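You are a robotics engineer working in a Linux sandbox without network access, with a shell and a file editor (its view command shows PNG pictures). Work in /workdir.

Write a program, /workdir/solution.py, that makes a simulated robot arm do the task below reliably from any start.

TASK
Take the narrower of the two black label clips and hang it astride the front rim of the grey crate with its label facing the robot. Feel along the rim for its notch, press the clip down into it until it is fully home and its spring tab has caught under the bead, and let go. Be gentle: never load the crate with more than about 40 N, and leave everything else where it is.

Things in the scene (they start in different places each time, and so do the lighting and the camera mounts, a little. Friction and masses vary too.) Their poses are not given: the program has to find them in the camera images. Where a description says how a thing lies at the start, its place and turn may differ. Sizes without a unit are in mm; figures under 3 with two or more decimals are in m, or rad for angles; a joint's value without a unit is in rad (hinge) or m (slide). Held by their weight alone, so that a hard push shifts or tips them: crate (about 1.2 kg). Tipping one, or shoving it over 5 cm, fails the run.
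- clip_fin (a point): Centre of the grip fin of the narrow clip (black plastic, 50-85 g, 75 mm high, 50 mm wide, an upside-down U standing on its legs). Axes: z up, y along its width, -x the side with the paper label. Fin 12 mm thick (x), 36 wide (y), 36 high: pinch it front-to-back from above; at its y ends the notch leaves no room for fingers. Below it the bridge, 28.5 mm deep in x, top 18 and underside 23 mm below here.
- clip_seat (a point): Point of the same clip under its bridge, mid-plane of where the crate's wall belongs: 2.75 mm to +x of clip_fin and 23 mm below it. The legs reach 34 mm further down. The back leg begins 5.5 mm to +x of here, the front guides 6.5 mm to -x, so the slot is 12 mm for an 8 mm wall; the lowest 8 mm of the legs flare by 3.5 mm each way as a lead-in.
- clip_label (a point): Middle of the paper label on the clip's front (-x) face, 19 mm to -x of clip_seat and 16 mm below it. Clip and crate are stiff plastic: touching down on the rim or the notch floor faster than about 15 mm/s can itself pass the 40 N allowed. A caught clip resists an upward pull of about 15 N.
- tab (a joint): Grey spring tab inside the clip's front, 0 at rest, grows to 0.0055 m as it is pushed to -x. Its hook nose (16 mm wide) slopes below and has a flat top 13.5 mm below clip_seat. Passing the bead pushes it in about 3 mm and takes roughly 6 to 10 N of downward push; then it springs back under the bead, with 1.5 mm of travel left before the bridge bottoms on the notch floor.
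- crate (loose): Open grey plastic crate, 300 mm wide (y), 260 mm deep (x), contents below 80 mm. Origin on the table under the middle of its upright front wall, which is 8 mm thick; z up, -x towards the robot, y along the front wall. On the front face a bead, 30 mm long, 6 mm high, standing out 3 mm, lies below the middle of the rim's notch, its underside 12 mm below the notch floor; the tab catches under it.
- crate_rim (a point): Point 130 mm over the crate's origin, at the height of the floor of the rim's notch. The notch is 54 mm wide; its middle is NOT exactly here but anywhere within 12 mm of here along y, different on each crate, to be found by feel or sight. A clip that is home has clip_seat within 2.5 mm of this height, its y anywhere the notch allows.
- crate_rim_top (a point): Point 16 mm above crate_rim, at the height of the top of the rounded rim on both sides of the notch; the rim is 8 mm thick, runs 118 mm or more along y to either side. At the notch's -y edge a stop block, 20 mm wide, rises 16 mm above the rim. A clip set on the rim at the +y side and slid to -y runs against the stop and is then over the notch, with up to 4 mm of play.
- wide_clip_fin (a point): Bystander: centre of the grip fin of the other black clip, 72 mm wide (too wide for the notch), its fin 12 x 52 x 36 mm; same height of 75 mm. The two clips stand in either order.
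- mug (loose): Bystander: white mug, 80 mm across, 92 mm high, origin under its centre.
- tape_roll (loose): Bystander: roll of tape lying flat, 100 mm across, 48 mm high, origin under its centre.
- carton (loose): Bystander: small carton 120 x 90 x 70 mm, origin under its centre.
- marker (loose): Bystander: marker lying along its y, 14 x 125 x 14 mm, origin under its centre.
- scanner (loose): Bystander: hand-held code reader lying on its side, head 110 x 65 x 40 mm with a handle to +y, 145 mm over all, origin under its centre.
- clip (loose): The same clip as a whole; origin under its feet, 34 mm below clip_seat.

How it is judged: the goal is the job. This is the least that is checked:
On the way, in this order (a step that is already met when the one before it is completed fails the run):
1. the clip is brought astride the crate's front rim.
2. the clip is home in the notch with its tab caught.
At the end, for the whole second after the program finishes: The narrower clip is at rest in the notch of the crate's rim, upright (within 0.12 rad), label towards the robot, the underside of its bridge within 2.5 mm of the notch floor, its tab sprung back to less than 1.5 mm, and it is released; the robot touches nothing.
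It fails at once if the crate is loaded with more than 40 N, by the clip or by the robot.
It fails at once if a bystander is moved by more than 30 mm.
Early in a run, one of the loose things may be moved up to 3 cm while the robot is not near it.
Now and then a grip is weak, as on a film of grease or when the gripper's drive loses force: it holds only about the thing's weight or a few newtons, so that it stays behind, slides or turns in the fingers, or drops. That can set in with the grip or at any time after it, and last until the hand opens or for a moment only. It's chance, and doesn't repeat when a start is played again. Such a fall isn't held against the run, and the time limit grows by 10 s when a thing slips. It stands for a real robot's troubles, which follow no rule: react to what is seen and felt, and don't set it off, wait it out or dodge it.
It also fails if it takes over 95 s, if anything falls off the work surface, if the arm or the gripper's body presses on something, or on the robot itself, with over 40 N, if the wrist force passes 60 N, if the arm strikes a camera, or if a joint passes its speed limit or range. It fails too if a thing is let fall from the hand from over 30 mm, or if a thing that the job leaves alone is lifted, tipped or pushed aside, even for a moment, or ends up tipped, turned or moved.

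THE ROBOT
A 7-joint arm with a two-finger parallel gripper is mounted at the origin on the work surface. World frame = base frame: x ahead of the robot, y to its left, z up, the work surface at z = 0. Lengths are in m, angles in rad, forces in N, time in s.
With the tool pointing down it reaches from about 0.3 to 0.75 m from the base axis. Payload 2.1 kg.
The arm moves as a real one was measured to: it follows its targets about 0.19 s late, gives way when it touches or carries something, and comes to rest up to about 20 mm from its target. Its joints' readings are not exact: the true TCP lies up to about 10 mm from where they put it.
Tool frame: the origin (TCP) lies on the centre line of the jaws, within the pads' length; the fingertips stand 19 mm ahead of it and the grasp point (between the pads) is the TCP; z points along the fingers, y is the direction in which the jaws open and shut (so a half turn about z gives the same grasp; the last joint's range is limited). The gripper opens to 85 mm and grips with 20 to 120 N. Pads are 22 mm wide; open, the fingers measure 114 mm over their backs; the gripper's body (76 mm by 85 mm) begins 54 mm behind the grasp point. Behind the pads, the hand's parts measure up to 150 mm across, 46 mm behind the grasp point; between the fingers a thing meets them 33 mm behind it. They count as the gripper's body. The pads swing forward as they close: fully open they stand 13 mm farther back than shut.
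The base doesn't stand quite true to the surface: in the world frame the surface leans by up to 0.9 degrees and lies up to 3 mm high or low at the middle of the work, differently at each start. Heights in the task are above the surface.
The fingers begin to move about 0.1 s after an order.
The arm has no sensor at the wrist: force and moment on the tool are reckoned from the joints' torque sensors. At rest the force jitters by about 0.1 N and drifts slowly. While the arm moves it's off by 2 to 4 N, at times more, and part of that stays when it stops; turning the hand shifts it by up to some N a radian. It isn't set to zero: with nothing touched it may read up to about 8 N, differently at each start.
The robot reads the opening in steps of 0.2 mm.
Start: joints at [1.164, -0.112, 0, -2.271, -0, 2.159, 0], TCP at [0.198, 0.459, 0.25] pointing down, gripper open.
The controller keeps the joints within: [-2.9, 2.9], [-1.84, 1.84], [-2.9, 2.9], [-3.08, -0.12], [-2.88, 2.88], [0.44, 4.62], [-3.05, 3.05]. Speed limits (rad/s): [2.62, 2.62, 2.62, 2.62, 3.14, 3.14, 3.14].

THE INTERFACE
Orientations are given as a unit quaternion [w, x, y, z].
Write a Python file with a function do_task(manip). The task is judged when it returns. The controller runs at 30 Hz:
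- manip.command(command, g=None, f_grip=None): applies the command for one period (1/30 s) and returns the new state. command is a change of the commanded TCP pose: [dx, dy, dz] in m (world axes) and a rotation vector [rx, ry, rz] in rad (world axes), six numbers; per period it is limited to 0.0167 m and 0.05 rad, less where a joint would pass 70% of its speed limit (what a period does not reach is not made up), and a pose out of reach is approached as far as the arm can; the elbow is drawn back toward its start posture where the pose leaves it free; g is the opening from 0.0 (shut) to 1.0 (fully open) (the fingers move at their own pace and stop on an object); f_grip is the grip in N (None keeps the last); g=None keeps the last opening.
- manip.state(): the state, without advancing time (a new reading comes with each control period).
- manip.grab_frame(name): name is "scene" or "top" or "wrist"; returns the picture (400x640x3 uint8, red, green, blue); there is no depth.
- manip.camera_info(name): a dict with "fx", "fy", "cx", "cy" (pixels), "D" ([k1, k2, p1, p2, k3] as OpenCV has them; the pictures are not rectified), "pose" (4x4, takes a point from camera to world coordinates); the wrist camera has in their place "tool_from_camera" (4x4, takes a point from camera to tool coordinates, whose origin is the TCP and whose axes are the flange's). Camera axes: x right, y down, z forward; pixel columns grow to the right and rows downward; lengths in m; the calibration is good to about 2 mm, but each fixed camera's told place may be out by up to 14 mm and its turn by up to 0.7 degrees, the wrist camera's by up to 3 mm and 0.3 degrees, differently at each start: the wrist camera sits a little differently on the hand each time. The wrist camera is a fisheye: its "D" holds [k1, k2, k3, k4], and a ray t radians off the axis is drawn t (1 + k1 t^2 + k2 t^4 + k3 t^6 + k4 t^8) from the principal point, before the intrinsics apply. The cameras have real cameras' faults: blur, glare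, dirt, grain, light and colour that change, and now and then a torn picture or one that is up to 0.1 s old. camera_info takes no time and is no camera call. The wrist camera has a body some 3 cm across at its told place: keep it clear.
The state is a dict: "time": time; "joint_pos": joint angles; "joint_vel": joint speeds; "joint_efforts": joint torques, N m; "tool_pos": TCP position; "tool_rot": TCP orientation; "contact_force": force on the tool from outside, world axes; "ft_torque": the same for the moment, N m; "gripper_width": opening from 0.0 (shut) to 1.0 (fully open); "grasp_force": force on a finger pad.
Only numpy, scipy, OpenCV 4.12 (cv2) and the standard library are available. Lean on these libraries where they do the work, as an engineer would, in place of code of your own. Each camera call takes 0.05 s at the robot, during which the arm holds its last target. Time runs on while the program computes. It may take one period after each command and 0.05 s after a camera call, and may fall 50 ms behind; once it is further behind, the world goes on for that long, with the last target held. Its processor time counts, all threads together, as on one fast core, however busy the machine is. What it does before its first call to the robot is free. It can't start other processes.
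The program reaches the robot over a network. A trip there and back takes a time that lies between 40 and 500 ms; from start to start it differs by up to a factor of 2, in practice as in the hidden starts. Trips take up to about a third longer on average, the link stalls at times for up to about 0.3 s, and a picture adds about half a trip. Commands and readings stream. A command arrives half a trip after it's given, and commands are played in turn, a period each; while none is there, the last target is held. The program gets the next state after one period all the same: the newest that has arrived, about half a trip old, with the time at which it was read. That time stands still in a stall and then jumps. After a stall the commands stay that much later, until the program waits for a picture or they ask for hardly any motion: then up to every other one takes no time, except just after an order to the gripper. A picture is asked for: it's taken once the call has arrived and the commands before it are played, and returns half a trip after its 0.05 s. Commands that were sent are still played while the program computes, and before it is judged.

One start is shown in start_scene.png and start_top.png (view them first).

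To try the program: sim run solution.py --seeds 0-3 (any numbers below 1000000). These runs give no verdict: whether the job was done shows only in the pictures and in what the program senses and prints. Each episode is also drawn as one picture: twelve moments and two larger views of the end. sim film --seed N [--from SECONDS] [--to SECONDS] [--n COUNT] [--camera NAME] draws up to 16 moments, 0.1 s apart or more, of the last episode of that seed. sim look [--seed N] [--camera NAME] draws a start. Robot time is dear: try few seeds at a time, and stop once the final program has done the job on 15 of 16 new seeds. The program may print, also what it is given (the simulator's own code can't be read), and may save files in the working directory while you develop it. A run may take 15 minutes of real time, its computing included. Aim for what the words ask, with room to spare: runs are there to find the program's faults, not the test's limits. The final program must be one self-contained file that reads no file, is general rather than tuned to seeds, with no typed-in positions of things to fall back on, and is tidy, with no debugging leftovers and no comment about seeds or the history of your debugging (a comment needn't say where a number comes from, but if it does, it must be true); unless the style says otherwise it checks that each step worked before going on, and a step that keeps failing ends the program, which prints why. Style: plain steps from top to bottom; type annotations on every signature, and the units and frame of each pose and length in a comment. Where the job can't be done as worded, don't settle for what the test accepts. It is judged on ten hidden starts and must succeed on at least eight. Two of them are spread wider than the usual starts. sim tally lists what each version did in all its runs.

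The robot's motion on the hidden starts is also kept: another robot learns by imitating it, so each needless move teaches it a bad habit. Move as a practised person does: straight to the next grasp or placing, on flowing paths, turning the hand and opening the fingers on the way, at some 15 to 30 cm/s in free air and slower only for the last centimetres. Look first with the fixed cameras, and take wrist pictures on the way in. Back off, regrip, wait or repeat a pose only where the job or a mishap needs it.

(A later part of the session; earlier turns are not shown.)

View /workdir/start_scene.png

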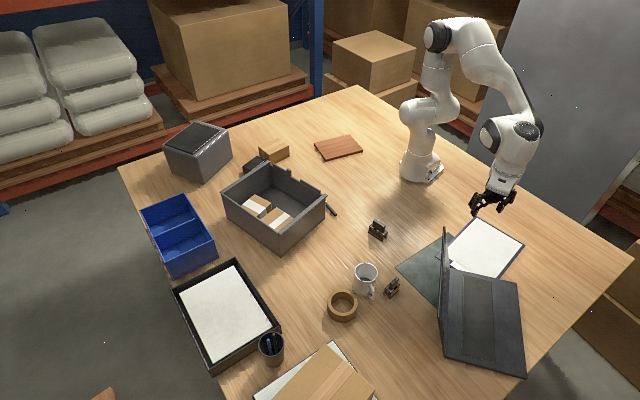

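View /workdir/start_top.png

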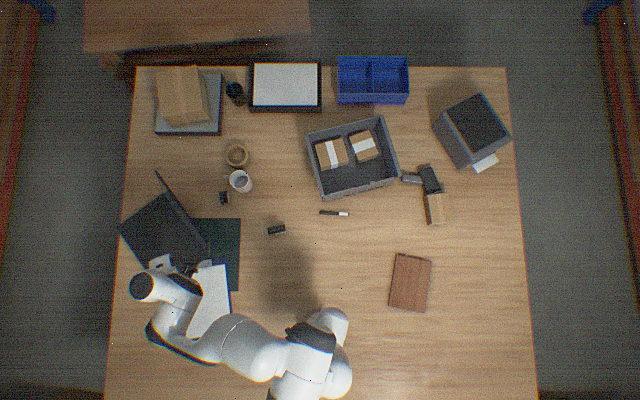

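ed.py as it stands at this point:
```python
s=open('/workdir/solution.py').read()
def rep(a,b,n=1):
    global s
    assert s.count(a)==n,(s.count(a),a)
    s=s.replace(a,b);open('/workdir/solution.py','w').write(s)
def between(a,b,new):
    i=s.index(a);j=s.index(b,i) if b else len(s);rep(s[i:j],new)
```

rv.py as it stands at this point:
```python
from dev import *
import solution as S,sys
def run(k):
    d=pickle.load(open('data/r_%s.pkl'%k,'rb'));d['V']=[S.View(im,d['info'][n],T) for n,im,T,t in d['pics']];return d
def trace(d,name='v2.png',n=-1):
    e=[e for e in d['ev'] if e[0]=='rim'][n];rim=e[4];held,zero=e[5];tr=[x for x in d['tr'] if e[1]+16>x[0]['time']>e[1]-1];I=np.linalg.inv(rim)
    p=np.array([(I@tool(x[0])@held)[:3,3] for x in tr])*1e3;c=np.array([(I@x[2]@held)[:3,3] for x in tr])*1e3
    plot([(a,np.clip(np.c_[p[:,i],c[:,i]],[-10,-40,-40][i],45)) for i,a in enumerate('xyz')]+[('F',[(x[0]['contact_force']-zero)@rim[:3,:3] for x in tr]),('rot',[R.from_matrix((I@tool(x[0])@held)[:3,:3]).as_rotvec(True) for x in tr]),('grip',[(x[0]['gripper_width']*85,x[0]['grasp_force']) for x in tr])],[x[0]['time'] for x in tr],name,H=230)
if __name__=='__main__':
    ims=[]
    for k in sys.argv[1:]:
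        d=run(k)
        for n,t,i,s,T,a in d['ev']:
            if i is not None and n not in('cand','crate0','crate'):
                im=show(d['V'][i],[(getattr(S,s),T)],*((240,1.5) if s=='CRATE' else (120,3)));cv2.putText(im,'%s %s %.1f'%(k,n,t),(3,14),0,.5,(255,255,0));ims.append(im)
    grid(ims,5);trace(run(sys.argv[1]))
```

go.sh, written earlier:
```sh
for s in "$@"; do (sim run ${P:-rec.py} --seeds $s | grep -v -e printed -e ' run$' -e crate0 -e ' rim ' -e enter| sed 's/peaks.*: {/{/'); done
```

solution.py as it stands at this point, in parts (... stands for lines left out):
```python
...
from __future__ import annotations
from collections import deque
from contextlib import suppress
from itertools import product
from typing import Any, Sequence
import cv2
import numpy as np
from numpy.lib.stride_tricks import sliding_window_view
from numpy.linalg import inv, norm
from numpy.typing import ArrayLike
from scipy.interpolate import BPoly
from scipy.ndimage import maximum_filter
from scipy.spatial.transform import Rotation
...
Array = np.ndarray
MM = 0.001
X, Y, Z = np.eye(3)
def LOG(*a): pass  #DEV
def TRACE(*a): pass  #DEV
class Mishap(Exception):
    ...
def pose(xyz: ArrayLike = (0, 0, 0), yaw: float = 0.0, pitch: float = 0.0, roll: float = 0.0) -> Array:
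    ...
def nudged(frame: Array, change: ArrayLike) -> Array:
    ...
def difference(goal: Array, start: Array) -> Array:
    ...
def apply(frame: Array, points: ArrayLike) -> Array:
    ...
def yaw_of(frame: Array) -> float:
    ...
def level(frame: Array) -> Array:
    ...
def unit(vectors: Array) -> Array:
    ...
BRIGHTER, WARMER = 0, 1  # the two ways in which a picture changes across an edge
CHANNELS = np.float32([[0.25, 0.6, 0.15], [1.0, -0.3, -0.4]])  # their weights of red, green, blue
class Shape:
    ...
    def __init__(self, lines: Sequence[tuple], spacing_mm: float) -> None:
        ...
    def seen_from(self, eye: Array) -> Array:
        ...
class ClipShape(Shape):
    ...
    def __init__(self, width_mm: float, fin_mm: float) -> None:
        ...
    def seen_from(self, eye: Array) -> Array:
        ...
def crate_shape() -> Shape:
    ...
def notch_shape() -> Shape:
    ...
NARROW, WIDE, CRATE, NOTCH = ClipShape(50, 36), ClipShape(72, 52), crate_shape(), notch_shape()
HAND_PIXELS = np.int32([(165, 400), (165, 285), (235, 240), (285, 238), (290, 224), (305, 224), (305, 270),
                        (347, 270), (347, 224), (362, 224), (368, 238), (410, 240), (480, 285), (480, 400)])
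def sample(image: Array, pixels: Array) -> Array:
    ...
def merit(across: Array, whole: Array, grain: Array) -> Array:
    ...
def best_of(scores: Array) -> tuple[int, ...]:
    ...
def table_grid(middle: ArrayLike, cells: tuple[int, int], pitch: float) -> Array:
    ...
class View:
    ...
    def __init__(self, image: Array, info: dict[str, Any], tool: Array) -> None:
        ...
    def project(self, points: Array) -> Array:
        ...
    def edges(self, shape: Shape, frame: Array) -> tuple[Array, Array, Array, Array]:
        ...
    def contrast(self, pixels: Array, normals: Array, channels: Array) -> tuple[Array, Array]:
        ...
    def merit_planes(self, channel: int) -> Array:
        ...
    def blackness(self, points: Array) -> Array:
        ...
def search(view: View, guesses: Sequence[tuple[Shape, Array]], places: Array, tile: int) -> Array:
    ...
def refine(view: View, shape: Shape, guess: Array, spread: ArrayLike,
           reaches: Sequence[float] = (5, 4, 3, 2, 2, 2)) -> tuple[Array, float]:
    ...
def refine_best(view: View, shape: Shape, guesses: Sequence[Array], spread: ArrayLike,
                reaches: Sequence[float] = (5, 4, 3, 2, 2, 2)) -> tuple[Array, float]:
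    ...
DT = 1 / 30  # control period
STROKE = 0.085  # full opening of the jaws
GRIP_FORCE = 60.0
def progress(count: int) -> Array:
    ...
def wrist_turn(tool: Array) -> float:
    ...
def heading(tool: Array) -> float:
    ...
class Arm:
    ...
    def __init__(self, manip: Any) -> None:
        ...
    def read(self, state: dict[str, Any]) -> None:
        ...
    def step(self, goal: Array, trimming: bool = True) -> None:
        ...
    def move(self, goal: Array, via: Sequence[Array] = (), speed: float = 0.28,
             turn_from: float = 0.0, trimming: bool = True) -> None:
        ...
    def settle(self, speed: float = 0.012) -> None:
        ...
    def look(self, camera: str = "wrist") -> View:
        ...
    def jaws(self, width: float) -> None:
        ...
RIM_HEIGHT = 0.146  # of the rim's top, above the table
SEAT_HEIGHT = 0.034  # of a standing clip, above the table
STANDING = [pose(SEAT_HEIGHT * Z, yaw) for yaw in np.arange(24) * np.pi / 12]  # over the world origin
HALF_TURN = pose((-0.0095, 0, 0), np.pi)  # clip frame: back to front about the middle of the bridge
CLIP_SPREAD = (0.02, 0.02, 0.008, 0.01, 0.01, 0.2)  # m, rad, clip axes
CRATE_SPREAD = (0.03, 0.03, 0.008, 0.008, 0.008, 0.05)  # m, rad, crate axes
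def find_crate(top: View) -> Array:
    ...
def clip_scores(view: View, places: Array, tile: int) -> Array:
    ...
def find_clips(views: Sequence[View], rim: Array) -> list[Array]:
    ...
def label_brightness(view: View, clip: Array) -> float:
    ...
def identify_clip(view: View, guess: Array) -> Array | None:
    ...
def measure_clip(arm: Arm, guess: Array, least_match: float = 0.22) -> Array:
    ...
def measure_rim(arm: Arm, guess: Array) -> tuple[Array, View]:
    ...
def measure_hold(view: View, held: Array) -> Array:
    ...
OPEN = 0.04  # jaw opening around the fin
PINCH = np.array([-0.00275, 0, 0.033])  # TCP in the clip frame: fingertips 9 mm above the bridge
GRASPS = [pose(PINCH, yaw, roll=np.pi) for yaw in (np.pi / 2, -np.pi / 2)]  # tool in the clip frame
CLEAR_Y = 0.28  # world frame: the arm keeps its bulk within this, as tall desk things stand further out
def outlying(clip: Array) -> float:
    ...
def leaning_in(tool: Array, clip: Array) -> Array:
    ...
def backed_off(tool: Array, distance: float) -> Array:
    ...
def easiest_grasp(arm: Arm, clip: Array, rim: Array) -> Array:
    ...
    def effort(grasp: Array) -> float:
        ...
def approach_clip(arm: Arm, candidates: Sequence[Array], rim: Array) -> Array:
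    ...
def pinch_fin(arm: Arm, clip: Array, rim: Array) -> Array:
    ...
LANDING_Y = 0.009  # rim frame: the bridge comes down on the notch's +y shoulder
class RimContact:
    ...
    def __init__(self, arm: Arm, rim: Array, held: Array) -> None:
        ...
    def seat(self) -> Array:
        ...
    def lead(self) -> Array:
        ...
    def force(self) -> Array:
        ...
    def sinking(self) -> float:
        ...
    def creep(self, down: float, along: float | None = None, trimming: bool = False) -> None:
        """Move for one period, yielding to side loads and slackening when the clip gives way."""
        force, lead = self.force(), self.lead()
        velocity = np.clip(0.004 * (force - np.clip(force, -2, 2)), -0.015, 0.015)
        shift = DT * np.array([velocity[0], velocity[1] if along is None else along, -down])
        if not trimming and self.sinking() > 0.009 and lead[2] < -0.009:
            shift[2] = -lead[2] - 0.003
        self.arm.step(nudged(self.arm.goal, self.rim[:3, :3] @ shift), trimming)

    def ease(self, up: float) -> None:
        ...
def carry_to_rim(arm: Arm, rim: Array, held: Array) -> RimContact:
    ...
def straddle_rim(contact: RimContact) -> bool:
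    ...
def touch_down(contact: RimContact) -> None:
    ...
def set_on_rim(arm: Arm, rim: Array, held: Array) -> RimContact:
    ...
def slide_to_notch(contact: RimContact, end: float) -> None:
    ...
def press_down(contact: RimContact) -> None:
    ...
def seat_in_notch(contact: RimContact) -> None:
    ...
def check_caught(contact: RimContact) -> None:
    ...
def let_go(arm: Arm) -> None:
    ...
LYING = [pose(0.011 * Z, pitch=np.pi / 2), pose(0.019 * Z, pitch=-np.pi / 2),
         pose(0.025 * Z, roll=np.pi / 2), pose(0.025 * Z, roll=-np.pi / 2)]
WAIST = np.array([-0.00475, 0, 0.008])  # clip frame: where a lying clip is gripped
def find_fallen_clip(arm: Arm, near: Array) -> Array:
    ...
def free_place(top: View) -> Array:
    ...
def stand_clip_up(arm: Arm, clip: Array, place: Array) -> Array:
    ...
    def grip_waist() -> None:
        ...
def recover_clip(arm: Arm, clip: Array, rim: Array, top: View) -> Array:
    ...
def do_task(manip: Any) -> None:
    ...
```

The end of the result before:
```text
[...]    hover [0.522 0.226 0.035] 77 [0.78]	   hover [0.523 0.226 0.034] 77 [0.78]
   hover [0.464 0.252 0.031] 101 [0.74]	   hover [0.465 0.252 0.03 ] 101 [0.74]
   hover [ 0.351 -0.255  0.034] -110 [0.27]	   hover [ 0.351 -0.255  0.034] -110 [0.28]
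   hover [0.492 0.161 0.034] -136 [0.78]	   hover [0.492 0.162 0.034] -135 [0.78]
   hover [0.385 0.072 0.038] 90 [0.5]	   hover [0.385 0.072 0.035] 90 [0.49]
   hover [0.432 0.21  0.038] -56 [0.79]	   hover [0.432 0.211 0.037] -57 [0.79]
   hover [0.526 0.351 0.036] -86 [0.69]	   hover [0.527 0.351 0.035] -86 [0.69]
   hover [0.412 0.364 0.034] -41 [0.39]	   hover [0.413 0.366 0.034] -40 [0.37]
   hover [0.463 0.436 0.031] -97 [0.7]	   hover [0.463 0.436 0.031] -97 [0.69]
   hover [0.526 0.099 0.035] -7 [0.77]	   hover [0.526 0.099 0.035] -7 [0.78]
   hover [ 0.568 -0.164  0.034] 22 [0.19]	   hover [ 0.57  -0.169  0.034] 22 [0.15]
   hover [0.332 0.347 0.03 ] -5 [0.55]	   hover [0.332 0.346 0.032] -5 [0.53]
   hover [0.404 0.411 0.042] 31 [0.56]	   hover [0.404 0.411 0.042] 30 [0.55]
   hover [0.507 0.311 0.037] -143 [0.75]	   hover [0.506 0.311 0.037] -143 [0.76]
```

```bash
cd /workdir; python3 - <<'E'
from ed import *
rep('''        if lined_up and z < SEAT_HEIGHT + 0.012:
            break
        contact.tare()
        contact.creep(0.024 if lined_up or z > SEAT_HEIGHT + 0.012 else 0.0, trimming=True)
''','''        close = z < SEAT_HEIGHT + 0.012 or contact.lead()[2] < -0.016
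        if lined_up and close:
            break
        contact.creep(0.0 if close else 0.024, trimming=True)
''')
rep('''        velocity = np.clip(0.004 * (force - np.clip(force, -2, 2)), -0.015, 0.015)''','''        velocity = np.clip(0.004 * (force - np.clip(force, -2, 2)), -0.015, 0.015)''')
rep('''        contact.creep(0.0 if close else 0.024, trimming=True)
''','''        arm.step(arm.goal if close else nudged(arm.goal, -0.024 * DT * Z))
''')
E
sed -i 's/-e drawn/-e drawn -e cand -e "crate  "/' go.sh; P=drop.py bash go.sh 9-11;  P=rimslip.py bash go.sh 13-14
```

```text
seed 9: ran (33.99 s, 2.58 s of it while the program computed)
  {'wrist_N': 23.86, 'joint_speed': 0.73}
    key 13114
     3.94 spot   451.3 297.6 34.1 | 68.8 0.0 -0.0 | 0.31 wide 0.25
     3.94 label  452.4 287.1 43.9 | 68.2 0.3 -0.0 | 0.50 1.53
     5.68 hover  453.7 294.9 37.0 | 69.6 -0.0 -0.1 | 0.53
     7.32 grip   -2.0 0.1 34.2 | 90.0 -0.5 179.9 | 10.85 59.93
    Attempt 1: the clip slipped out of the fingers.
    12.71 fallen 528.5 234.5 11.1 | -11.1 89.3 -39.0 | 0.62
    Attempt 2: the clip slipped out of the fingers.
    20.94 fallen 531.7 227.6 11.1 | 142.2 86.8 112.8 | 0.58
    Attempt 3: the hand ran into something.
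    Giving up for the reason above.
seed 10: ran (50.73 s, 1.99 s of it while the program computed)
  {'wrist_N': 17.79, 'joint_speed': 0.71}
    key 35129
     3.87 spot   491.8 163.1 34.3 | -134.0 -0.1 0.1 | 0.64 wide 0.43
     3.87 label  496.4 167.8 33.6 | 45.9 -0.1 -0.4 | 0.43 0.99
     5.47 hover  491.5 160.9 33.1 | -135.4 0.1 0.1 | 0.78
     7.30 grip   -3.9 0.8 34.2 | -89.5 -0.3 -179.9 | 11.19 58.57
    Attempt 1: the clip slipped out of the fingers.
    14.12 fallen 456.6 145.7 10.8 | -60.9 88.5 -179.9 | 0.70
    31.89 hover  387.7 96.6 34.4 | 90.4 0.2 0.1 | 0.49
    33.75 grip   -4.7 0.5 38.9 | -90.0 -6.4 179.0 | 10.85 59.89
    36.55 notch  575.0 -149.4 149.6 | -11.3 -0.4 -0.1 | 0.46 -1.02
    36.62 held   512.2 -163.9 213.3 | -12.2 3.7 -8.2 | 0.57 -2.29 2.74 -1.50 feet 0.09
    43.05 land   -1.2 4.6 -7.4 | 0.0 0.0 0.0 | -0.70 -1.05 3.11 1.67 0.08 -5.36
    43.92 slide  -1.2 1.4 -9.4 | 0.0 0.0 0.0 | -0.94 2.35 3.94 1.82 -9.30 -6.30
    46.58 press  -0.7 1.9 -17.4 | 0.0 0.0 0.0 | -4.26 0.42 15.35 -2.36 -0.47 -23.20
    47.78 tug    -0.4 2.1 -16.6 | 0.0 0.0 0.0 | -1.13 0.15 -2.67 -0.23 -0.21 18.70
    The clip is home and its tab has caught.
seed 11: ran (49.08 s, 1.91 s of it while the program computed)
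  {'wrist_N': 18.25, 'joint_speed': 0.74}
    key 35082
     3.71 spot   459.5 250.3 34.0 | 101.7 -0.0 0.0 | 0.67 wide 0.40
     3.71 label  459.3 250.0 34.6 | 101.9 -0.1 0.0 | 0.31 1.92
     5.03 hover  464.9 252.0 29.4 | 101.4 0.2 -0.1 | 0.74
     6.70 grip   -2.2 -1.5 34.4 | -90.1 0.0 -180.0 | 11.02 59.17
    Attempt 1: the clip slipped out of the fingers.
    12.00 fallen 394.3 165.4 19.3 | -111.3 -87.4 7.7 | 0.56
    31.61 hover  392.4 -184.8 31.9 | -88.6 -0.3 -0.0 | 0.61
    33.38 grip   -3.5 -0.4 34.1 | 90.1 0.9 -179.3 | 11.02 59.68
    36.07 notch  512.4 -216.7 146.4 | -14.9 -0.9 -0.1 | 0.54 -5.74
    36.13 held   439.3 -159.9 216.4 | -16.7 0.0 -0.8 | 0.36 0.27 0.63 -0.90 feet 0.32
    41.50 land   -2.2 8.8 -0.9 | 0.0 0.0 0.0 | -0.47 -0.59 3.11 2.08 0.24 -8.35
    42.57 slide  -2.6 0.8 -3.7 | 0.0 0.0 0.0 | 0.46 1.05 0.06 2.54 -6.45 -2.01
    45.13 press  -2.6 -1.2 -15.4 | 0.0 0.0 0.0 | -4.69 0.93 13.11 -1.28 1.96 -25.85
    46.07 tug    -2.4 -1.2 -14.3 | 0.0 0.0 0.0 | -2.29 -1.05 -2.61 -1.77 0.01 13.94
    The clip is home and its tab has caught.
seed 13: ran (43.23 s, 1.51 s of it while the program computed)
  {'wrist_N': 18.32, 'joint_speed': 0.29}
    key 79504
     3.84 spot   527.7 103.6 34.2 | -7.8 0.1 -0.0 | 0.61 wide 0.37
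     3.84 label  525.7 102.0 38.2 | -8.8 0.2 -0.2 | 0.35 2.95
     5.24 hover  525.9 99.4 35.1 | -7.6 -0.2 -0.1 | 0.78
     6.94 grip   -2.6 0.7 33.4 | 89.5 -0.0 -179.4 | 11.02 60.05
     9.37 notch  568.4 -162.0 150.2 | 17.1 0.2 -0.5 | 0.42 5.91
     9.44 held   500.4 -115.9 215.1 | 15.6 -0.7 0.5 | 0.47 -1.01 -0.68 -1.41 feet 0.11
    14.04 land   -0.3 8.8 5.6 | 0.0 0.0 0.0 | -2.26 1.23 5.39 0.22 0.35 -6.97
    14.34 slide  -2.3 7.7 3.4 | 0.0 0.0 0.0 | 0.16 0.01 0.85 2.00 -5.96 -5.41
    17.74 press  -2.3 1.6 -15.5 | 0.0 0.0 0.0 | -1.96 -0.20 12.99 -0.81 5.79 -27.56
    18.81 tugfail -2.2 1.3 -11.4 | 0.0 0.0 0.0 | -1.29 0.19 -0.41 -0.13 0.38 12.93
    20.48 land   -2.3 2.4 -11.2 | 0.0 0.0 0.0 | -0.15 -0.70 2.61 -0.10 -0.59 -7.27
    Attempt 1: the tab or the grip did not hold a light tug.
    23.00 hover  562.4 -155.6 143.5 | 18.7 -0.1 0.1 | 0.48
    24.97 grip   -1.3 -0.7 37.5 | 90.0 0.0 -179.5 | 10.68 63.18
    26.37 slide  -4.2 2.7 -8.8 | 0.0 0.0 0.0 | 1.97 2.52 3.67 0.31 -12.61 -12.33
    28.53 press  -4.6 -0.4 -11.8 | 0.0 0.0 0.0 | -3.68 2.79 14.97 -0.67 3.70 -30.00
    29.67 tugfail -4.3 -0.5 -7.4 | 0.0 0.0 0.0 | -1.17 -0.68 -1.54 -0.40 0.13 13.54
    31.77 land   -4.7 -0.3 -6.8 | 0.0 0.0 0.0 | 1.53 -1.16 2.77 0.75 -0.07 -12.18
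    Attempt 2: the tab or the grip did not hold a light tug.
    34.35 hover  566.0 -167.3 154.4 | 17.4 -0.0 0.0 | 0.59
    35.95 grip   -2.9 0.1 34.2 | 90.2 -0.2 -179.2 | 10.33 62.79
    35.95 slide  -4.4 -4.4 4.2 | 0.0 0.0 0.0 | -0.34 -0.08 0.00 0.19 -0.15 -1.17
    38.95 press  -4.6 -4.4 -1.2 | 0.0 0.0 0.0 | -3.63 3.45 15.15 -1.57 0.96 -28.04
    40.08 tug    -4.4 -4.8 0.4 | 0.0 0.0 0.0 | -1.63 -0.21 -2.53 -0.73 0.35 16.40
    The clip is home and its tab has caught.
seed 14: ran (36.36 s, 1.54 s of it while the program computed)
  {'wrist_N': 17.49, 'joint_speed': 0.53}
    key 92490
     4.02 spot   512.1 262.9 34.3 | -122.0 -0.1 0.1 | 0.58 wide 0.32
     4.02 label  515.8 269.6 32.1 | 57.5 -0.2 -0.3 | 0.42 1.00
     6.01 hover  513.6 260.6 36.7 | -123.4 0.1 0.0 | 0.60
     7.61 grip   -1.6 -0.4 35.6 | -90.2 -0.3 -179.2 | 10.85 60.35
    12.17 notch  498.3 -34.4 148.8 | 13.3 -0.7 -0.3 | 0.44 4.71
    12.24 held   452.6 -63.8 218.0 | 13.2 -0.2 -0.1 | 0.53 -0.38 0.48 -1.02 feet 0.14
    16.88 land   0.8 9.1 10.7 | 0.0 0.0 0.0 | -1.13 -0.30 2.59 -0.75 -0.15 -11.77
    18.04 slide  0.4 4.3 8.5 | 0.0 0.0 0.0 | -1.30 2.46 3.65 -0.25 -10.34 -12.75
    20.98 press  0.7 3.8 3.6 | 0.0 0.0 0.0 | -4.82 0.98 15.44 -3.65 0.53 -27.16
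    22.07 tugfail 0.6 3.7 8.1 | 0.0 0.0 0.0 | -1.51 -0.18 -1.66 -0.15 0.02 13.07
    23.94 land   0.4 5.0 10.8 | 0.0 0.0 0.0 | -0.05 -0.81 2.57 -0.03 -1.24 -12.09
    Attempt 1: the tab or the grip did not hold a light tug.
    26.60 hover  498.4 -31.9 141.0 | 13.2 -0.1 0.1 | 0.43
    28.20 grip   -2.4 -0.2 33.8 | -89.6 0.0 179.8 | 11.02 59.90
    29.67 slide  1.0 -4.1 -9.1 | 0.0 0.0 0.0 | 1.13 3.90 4.31 -0.24 -12.00 -10.07
    32.43 press  1.3 -4.9 -14.8 | 0.0 0.0 0.0 | -3.01 1.76 14.69 0.05 0.89 -24.35
    33.40 tug    1.4 -5.0 -14.0 | 0.0 0.0 0.0 | 0.27 -0.42 -2.76 -0.14 0.00 14.64
    The clip is home and its tab has caught.
```

```bash
cd /workdir; python3 - <<'E'
from rv import *
ims=[]
for k in('79504','92490','13114'):
    d=run(k);ims+=[show(d['V'][i],[(S.NARROW,T)],*((90,4) if n=='hover' else (240,1.5))) for n,t,i,s,T,a in d['ev'] if n in('fallen','hover') and t>9]
grid(ims,5)
for s,g,c,t in d['tr'][-30::4]:print(s['time'],s['tool_pos'].round(3),s['contact_force'].round(1),s['gripper_width'])
for s,g,c,t in d['tr'][300:520:8]:print(s['time'],s['tool_pos'].round(3),s['contact_force'].round(1),round(s['gripper_width']*85),round(s['grasp_force']))
import os
f=lambda s:cv2.imread(max(glob.glob('pics/film_*_%d.png'%s),key=os.path.getmtime))[675:,:,::-1]
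grid([f(9),f(10),f(13)],1,'v2.png')
E
```

View /workdir/v.png

View /workdir/v2.png

```text
31.6083 [ 0.403 -0.251  0.028] [-1.5  0.2 -1.4] 0.571264637002342
31.7417 [ 0.402 -0.25   0.027] [-1.6  0.4 -1. ] 0.571264637002342
31.8667 [ 0.402 -0.25   0.027] [-2.1  0.2  0.2] 0.571264637002342
32.0 [ 0.402 -0.25   0.027] [-1.2 -0.1 -0.9] 0.571264637002342
32.1417 [ 0.402 -0.25   0.028] [-0.3  0.5 -2.9] 0.571264637002342
32.275 [ 0.401 -0.251  0.031] [-0.7  1.5 -3.8] 0.571264637002342
32.4083 [ 0.401 -0.253  0.034] [-0.6  2.  -2.9] 0.571264637002342
32.5417 [ 0.393 -0.253  0.031] [-1.   1.8 -1.3] 0.571264637002342
12.775 [0.508 0.17  0.259] [-1.2 -0.5 -1.2] 40 0
13.0417 [0.509 0.17  0.259] [-1.4 -1.3 -1.6] 62 0
13.3083 [0.512 0.2   0.251] [-1.  -1.3  1.6] 85 0
13.575 [0.519 0.23  0.187] [-1.5 -0.6 -1.4] 85 0
13.8417 [0.522 0.228 0.108] [-1.9 -2.2 -0.9] 85 0
14.1083 [0.521 0.227 0.064] [-2.1 -2.2 -1.1] 85 0
14.375 [0.522 0.228 0.063] [-1.5 -2.4 -1.5] 85 0
14.6417 [0.523 0.228 0.056] [-1.8 -3.1  0.2] 85 0
14.9083 [0.522 0.227 0.039] [-1.7 -1.9 -0.1] 85 0
15.175 [0.52  0.227 0.028] [-1.1 -1.9 -0.2] 85 0
15.4417 [0.52  0.228 0.028] [-1.6 -1.9 -0.4] 83 0
15.7083 [0.52  0.229 0.029] [-1.  -2.8 -0.1] 49 63
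15.975 [0.52  0.229 0.029] [-1.3 -2.  -1.1] 49 21
16.2417 [0.52 0.23 0.03] [-2.7 -2.3 -3. ] 50 4
16.5083 [0.528 0.224 0.077] [-1.9 -1.7 -2.9] 33 0
16.775 [0.523 0.171 0.14 ] [-1.9 -1.2 -0.8] 0 0
17.0417 [0.507 0.125 0.162] [-2.  -3.3 -1.1] 0 0
17.3083 [0.503 0.154 0.148] [-2.2 -4.  -0.9] 0 0
17.575 [0.516 0.192 0.124] [-2.  -1.4 -0.8] 0 0
17.8417 [0.522 0.195 0.119] [-2.8 -1.8  0.1] 37 0
18.1083 [0.523 0.196 0.12 ] [-2.4 -1.7 -0.4] 40 0
18.375 [0.527 0.197 0.125] [-2.3 -2.1 -2.4] 40 0
18.6417 [0.532 0.199 0.153] [-2.  -1.3 -3. ] 40 0
18.9083 [0.532 0.199 0.173] [-1.7 -1.9 -1.2] 40 0
19.175 [0.535 0.201 0.19 ] [-1.7 -2.3 -3.6] 40 0
19.4417 [0.555 0.225 0.247] [-1.6 -2.3 -0.5] 40 0
19.7083 [0.565 0.237 0.264] [-2.  -2.1 -0.6] 40 0
19.975 [0.566 0.238 0.256] [-1.9 -1.5 -1.2] 40 0
```

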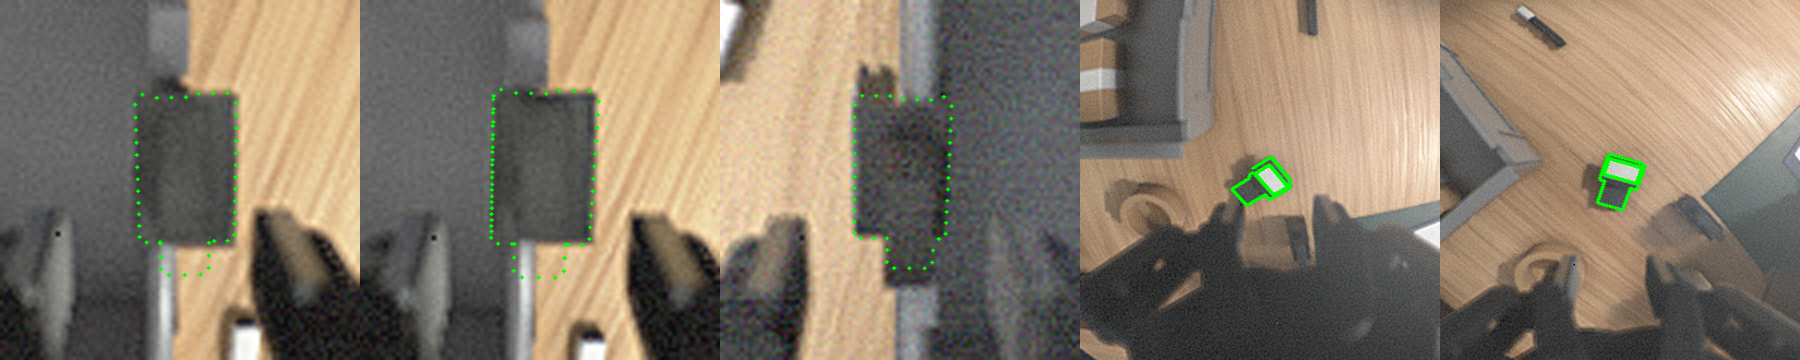

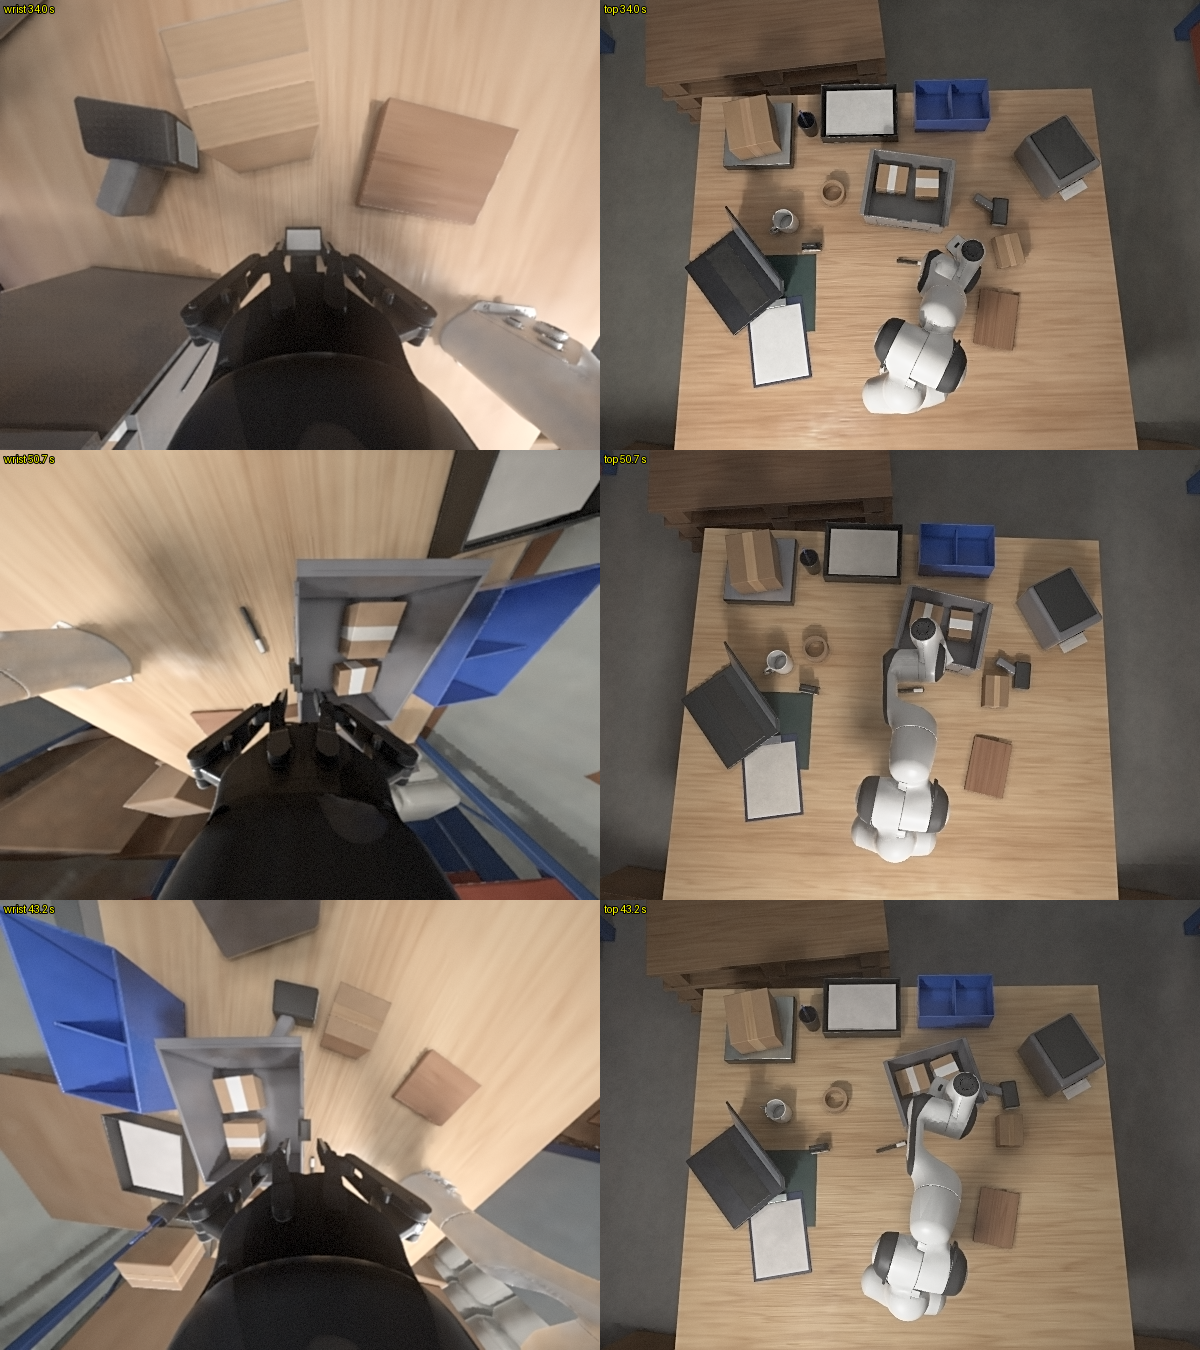

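```bash
cd /workdir; python3 - <<'E'
from rv import *
for k,t0,t1 in(('13114',28.5,34),('35129',21,33)):
  d=run(k)
  for s,g,c,t in [x for x in d['tr'] if t0<x[0]['time']<t1][::-10][::-1]:print('%.1f'%s['time'],s['tool_pos'].round(3),tool(s)[:3,2].round(2),g[:3,3].round(3),g[:3,2].round(2),s['joint_pos'].round(1),s['contact_force'].round(),round(s['gripper_width']*85))
E
```

```text
28.6 [ 0.401 -0.259  0.032] [ 0.02  0.01 -1.  ] [ 0.4   -0.26   0.015] [ 0. -0. -1.] [-0.4  0.3 -0.2 -2.5  0.1  2.8 -2.2] [-3.  2.  8.] 49
28.9 [ 0.401 -0.259  0.028] [ 0.02  0.01 -1.  ] [ 0.4   -0.26   0.015] [ 0. -0. -1.] [-0.4  0.3 -0.1 -2.5  0.1  2.8 -2.2] [-1.  0. -1.] 64
29.2 [ 0.398 -0.258  0.017] [ 0.    0.01 -1.  ] [ 0.4   -0.26   0.015] [ 0.   -0.03 -1.  ] [-0.4  0.3 -0.1 -2.5  0.1  2.8 -2.2] [-0.  0. -0.] 85
29.6 [ 0.402 -0.269  0.02 ] [ 0.   -0.07 -1.  ] [ 0.4   -0.254  0.02 ] [ 0.   -0.4  -0.92] [-0.4  0.3 -0.2 -2.5 -0.   2.8 -2.1] [-1. -1. -0.] 85
29.9 [ 0.4   -0.261  0.018] [-0.01 -0.32 -0.95] [ 0.4   -0.25   0.025] [ 0.   -0.7  -0.72] [ 0.1  0.4 -0.6 -2.6 -0.5  3.  -1.6] [-1. -1. -1.] 85
30.2 [ 0.4   -0.247  0.017] [-0.01 -0.51 -0.86] [ 0.4   -0.249  0.025] [ 0.   -0.71 -0.71] [ 0.6  0.6 -1.  -2.6 -0.6  3.1 -1.3] [-1.  1. -2.] 85
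30.6 [ 0.404 -0.255  0.023] [ 0.   -0.55 -0.83] [ 0.4   -0.249  0.025] [ 0.   -0.71 -0.71] [ 0.7  0.6 -1.1 -2.6 -0.6  3.1 -1.3] [-1.  1. -2.] 85
30.9 [ 0.406 -0.254  0.029] [ 0.01 -0.56 -0.83] [ 0.4   -0.249  0.025] [ 0.   -0.71 -0.71] [ 0.7  0.6 -1.1 -2.6 -0.5  3.1 -1.3] [-1.  0. -1.] 85
31.2 [ 0.404 -0.25   0.027] [-0.   -0.58 -0.82] [ 0.4   -0.249  0.025] [ 0.   -0.71 -0.71] [ 0.8  0.7 -1.1 -2.6 -0.5  3.1 -1.3] [-1.  1. -2.] 85
31.6 [ 0.403 -0.251  0.028] [-0.01 -0.58 -0.82] [ 0.4   -0.249  0.025] [ 0.   -0.71 -0.71] [ 0.8  0.7 -1.1 -2.6 -0.5  3.1 -1.3] [-2.  0. -1.] 49
31.9 [ 0.402 -0.25   0.027] [-0.01 -0.58 -0.82] [ 0.4   -0.249  0.029] [ 0.   -0.71 -0.71] [ 0.8  0.7 -1.1 -2.6 -0.5  3.1 -1.3] [-2.  0.  1.] 49
32.2 [ 0.401 -0.25   0.03 ] [-0.01 -0.58 -0.81] [ 0.4   -0.25   0.044] [-0.   -0.59 -0.81] [ 0.8  0.7 -1.1 -2.6 -0.4  3.1 -1.3] [-1.  1. -3.] 49
32.6 [ 0.391 -0.253  0.03 ] [-0.05 -0.49 -0.87] [ 0.4   -0.251  0.06 ] [-0.01 -0.2  -0.98] [ 0.7  0.5 -1.  -2.6 -0.4  3.  -1.5] [-6.  9. 29.] 49
21.3 [0.375 0.094 0.019] [ 0.01 -0.01 -1.  ] [0.375 0.097 0.017] [ 0.   -0.15 -0.99] [ 0.3  0.1 -0.  -2.8 -0.   2.9  1.8] [4. 2. 2.] 85
21.7 [0.371 0.095 0.02 ] [-0.01 -0.26 -0.97] [0.375 0.104 0.022] [ 0.   -0.56 -0.83] [ 0.5  0.2 -0.2 -2.7 -0.5  2.7  2.4] [5. 1. 2.] 85
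22.0 [0.373 0.109 0.029] [-0.01 -0.6  -0.8 ] [0.375 0.107 0.025] [ 0.   -0.71 -0.71] [ 0.7  0.3 -0.2 -2.5 -0.6  2.3  2.7] [4. 2. 1.] 85
22.3 [0.379 0.113 0.017] [-0.01 -0.68 -0.73] [0.375 0.107 0.025] [ 0.   -0.71 -0.71] [ 0.8  0.4 -0.2 -2.4 -0.7  2.2  2.7] [4. 2. 2.] 85
22.6 [0.382 0.108 0.018] [-0.   -0.69 -0.73] [0.375 0.107 0.025] [ 0.   -0.71 -0.71] [ 0.8  0.4 -0.2 -2.4 -0.7  2.2  2.7] [4. 2. 2.] 85
23.0 [0.38  0.107 0.02 ] [-0.01 -0.7  -0.72] [0.375 0.107 0.025] [ 0.   -0.71 -0.71] [ 0.8  0.4 -0.2 -2.4 -0.7  2.2  2.7] [4. 3. 2.] 85
23.3 [0.378 0.109 0.021] [-0.   -0.7  -0.71] [0.375 0.107 0.025] [ 0.   -0.71 -0.71] [ 0.8  0.4 -0.2 -2.4 -0.7  2.2  2.7] [ 1.  7. 13.] 61
23.6 [0.378 0.109 0.023] [ 0.   -0.71 -0.71] [0.375 0.107 0.026] [ 0.   -0.71 -0.71] [ 0.8  0.4 -0.2 -2.4 -0.7  2.2  2.7] [4. 1. 1.] 49
24.0 [0.379 0.108 0.024] [ 0.   -0.71 -0.71] [0.375 0.107 0.039] [ 0.   -0.67 -0.74] [ 0.8  0.4 -0.2 -2.4 -0.7  2.1  2.7] [4. 2. 1.] 49
24.3 [0.383 0.112 0.036] [ 0.02 -0.62 -0.78] [0.375 0.106 0.056] [ 0.   -0.32 -0.95] [ 0.8  0.3 -0.2 -2.4 -0.7  2.2  2.7] [ 4.  2. -0.] 49
24.6 [0.383 0.102 0.059] [-0.02 -0.24 -0.97] [0.376 0.103 0.072] [ 0.    0.11 -0.99] [ 0.6  0.1 -0.3 -2.6 -0.4  2.6  2.3] [5. 3. 1.] 49
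25.0 [0.374 0.093 0.077] [-0.02  0.15 -0.99] [0.377 0.092 0.067] [-0.    0.52 -0.85] [ 0.6 -0.1 -0.4 -2.8  0.3  2.7  1.5] [4. 3. 2.] 49
25.3 [0.361 0.087 0.07 ] [-0.    0.45 -0.89] [0.378 0.089 0.059] [-0.    0.71 -0.71] [ 0.7 -0.  -0.6 -2.8  0.9  2.6  0.8] [5. 2. 2.] 49
25.7 [0.369 0.083 0.063] [-0.    0.53 -0.85] [0.378 0.089 0.059] [-0.    0.71 -0.71] [ 0.6  0.  -0.6 -2.7  1.1  2.5  0.6] [4. 3. 2.] 49
26.0 [0.373 0.093 0.062] [-0.    0.56 -0.83] [0.378 0.089 0.059] [-0.    0.71 -0.71] [ 0.6  0.1 -0.5 -2.7  1.1  2.4  0.6] [4. 4. 2.] 49
26.3 [0.375 0.087 0.059] [ 0.    0.59 -0.81] [0.378 0.089 0.059] [-0.    0.71 -0.71] [ 0.5  0.1 -0.5 -2.7  1.1  2.4  0.6] [5. 3. 2.] 49
26.7 [0.378 0.089 0.058] [-0.    0.59 -0.8 ] [0.378 0.089 0.054] [-0.    0.71 -0.71] [ 0.4  0.1 -0.4 -2.7  1.1  2.4  0.6] [5. 3. 2.] 49
27.0 [0.378 0.089 0.056] [-0.01  0.6  -0.8 ] [0.378 0.089 0.042] [-0.    0.71 -0.71] [ 0.4  0.1 -0.4 -2.7  1.1  2.4  0.6] [4. 4. 2.] 49
27.3 [0.377 0.091 0.046] [-0.01  0.6  -0.8 ] [0.378 0.089 0.03 ] [-0.    0.71 -0.71] [ 0.3  0.2 -0.3 -2.6  1.2  2.4  0.5] [5. 4. 3.] 49
27.6 [0.376 0.092 0.035] [-0.02  0.61 -0.79] [0.378 0.089 0.029] [-0.    0.71 -0.71] [ 0.3  0.2 -0.3 -2.6  1.2  2.4  0.5] [4. 4. 2.] 49
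28.0 [0.377 0.093 0.031] [-0.02  0.61 -0.79] [0.378 0.089 0.029] [-0.    0.71 -0.71] [ 0.2  0.2 -0.2 -2.6  1.2  2.4  0.5] [5. 3. 3.] 74
28.3 [0.378 0.093 0.031] [-0.02  0.61 -0.79] [0.378 0.078 0.041] [-0.    0.71 -0.71] [ 0.2  0.2 -0.2 -2.6  1.2  2.4  0.5] [5. 3. 3.] 85
28.6 [0.379 0.085 0.032] [-0.01  0.61 -0.79] [0.378 0.054 0.118] [-0.    0.71 -0.71] [ 0.1  0.2 -0.2 -2.6  1.2  2.4  0.5] [4. 6. 1.] 85
29.0 [0.394 0.052 0.088] [-0.   0.6 -0.8] [0.378 0.053 0.134] [-0.    0.71 -0.71] [ 0.   0.1 -0.2 -2.6  0.9  2.3  0.6] [5. 3. 2.] 85
29.3 [0.393 0.052 0.132] [ 0.03  0.61 -0.79] [0.377 0.062 0.131] [-0.17  0.57 -0.8 ] [ 0.  -0.1 -0.2 -2.7  0.9  2.3  0.7] [4. 3. 2.] 67
29.6 [0.375 0.057 0.124] [-0.11  0.5  -0.86] [0.377 0.075 0.127] [-0.27  0.33 -0.9 ] [ 0.  -0.1 -0.1 -2.6  0.7  2.3  0.7] [4. 2. 2.] 40
30.0 [0.375 0.075 0.124] [-0.2   0.27 -0.94] [0.376 0.087 0.122] [-0.22  0.11 -0.97] [ 0.1 -0.1 -0.  -2.6  0.4  2.3  0.7] [4. 3. 2.] 40
30.3 [0.384 0.092 0.122] [-0.13  0.09 -0.99] [0.375 0.099 0.118] [-0.05  0.01 -1.  ] [ 0.1 -0.1  0.  -2.6  0.2  2.4  0.6] [3. 4. 3.] 40
30.7 [0.383 0.106 0.116] [ 0.03  0.05 -1.  ] [0.375 0.102 0.117] [ 0. -0. -1.] [ 0.2 -0.2  0.1 -2.8  0.1  2.6  0.3] [2. 4. 2.] 40
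31.0 [0.373 0.109 0.114] [ 0.09  0.05 -0.99] [0.375 0.102 0.117] [ 0. -0. -1.] [ 0.2 -0.2  0.1 -2.8  0.1  2.7  0.2] [3. 5. 3.] 40
31.3 [0.371 0.107 0.117] [ 0.1   0.03 -0.99] [0.375 0.102 0.117] [ 0. -0. -1.] [ 0.2 -0.2  0.1 -2.9  0.   2.7  0.2] [2. 5. 1.] 40
32.0 [0.373 0.103 0.117] [ 0.12 -0.03 -0.99] [0.375 0.102 0.117] [ 0. -0. -1.] [ 0.2 -0.2  0.1 -2.9 -0.1  2.7  0.3] [3. 5. 1.] 40
32.3 [0.373 0.101 0.117] [ 0.12 -0.03 -0.99] [0.387 0.094 0.104] [ 0. -0. -1.] [ 0.2 -0.2  0.1 -2.9 -0.1  2.7  0.3] [2. 5. 2.] 40
32.7 [0.379 0.093 0.107] [ 0.12 -0.03 -0.99] [0.388 0.094 0.073] [ 0. -0. -1.] [ 0.2 -0.2  0.1 -2.8 -0.1  2.8  0.3] [2. 4. 4.] 40
33.0 [0.38  0.093 0.077] [ 0.11 -0.02 -0.99] [0.388 0.094 0.067] [-0. -0. -1.] [ 0.1 -0.1  0.1 -2.8 -0.1  2.9  0.3] [2. 4. 2.] 40
```

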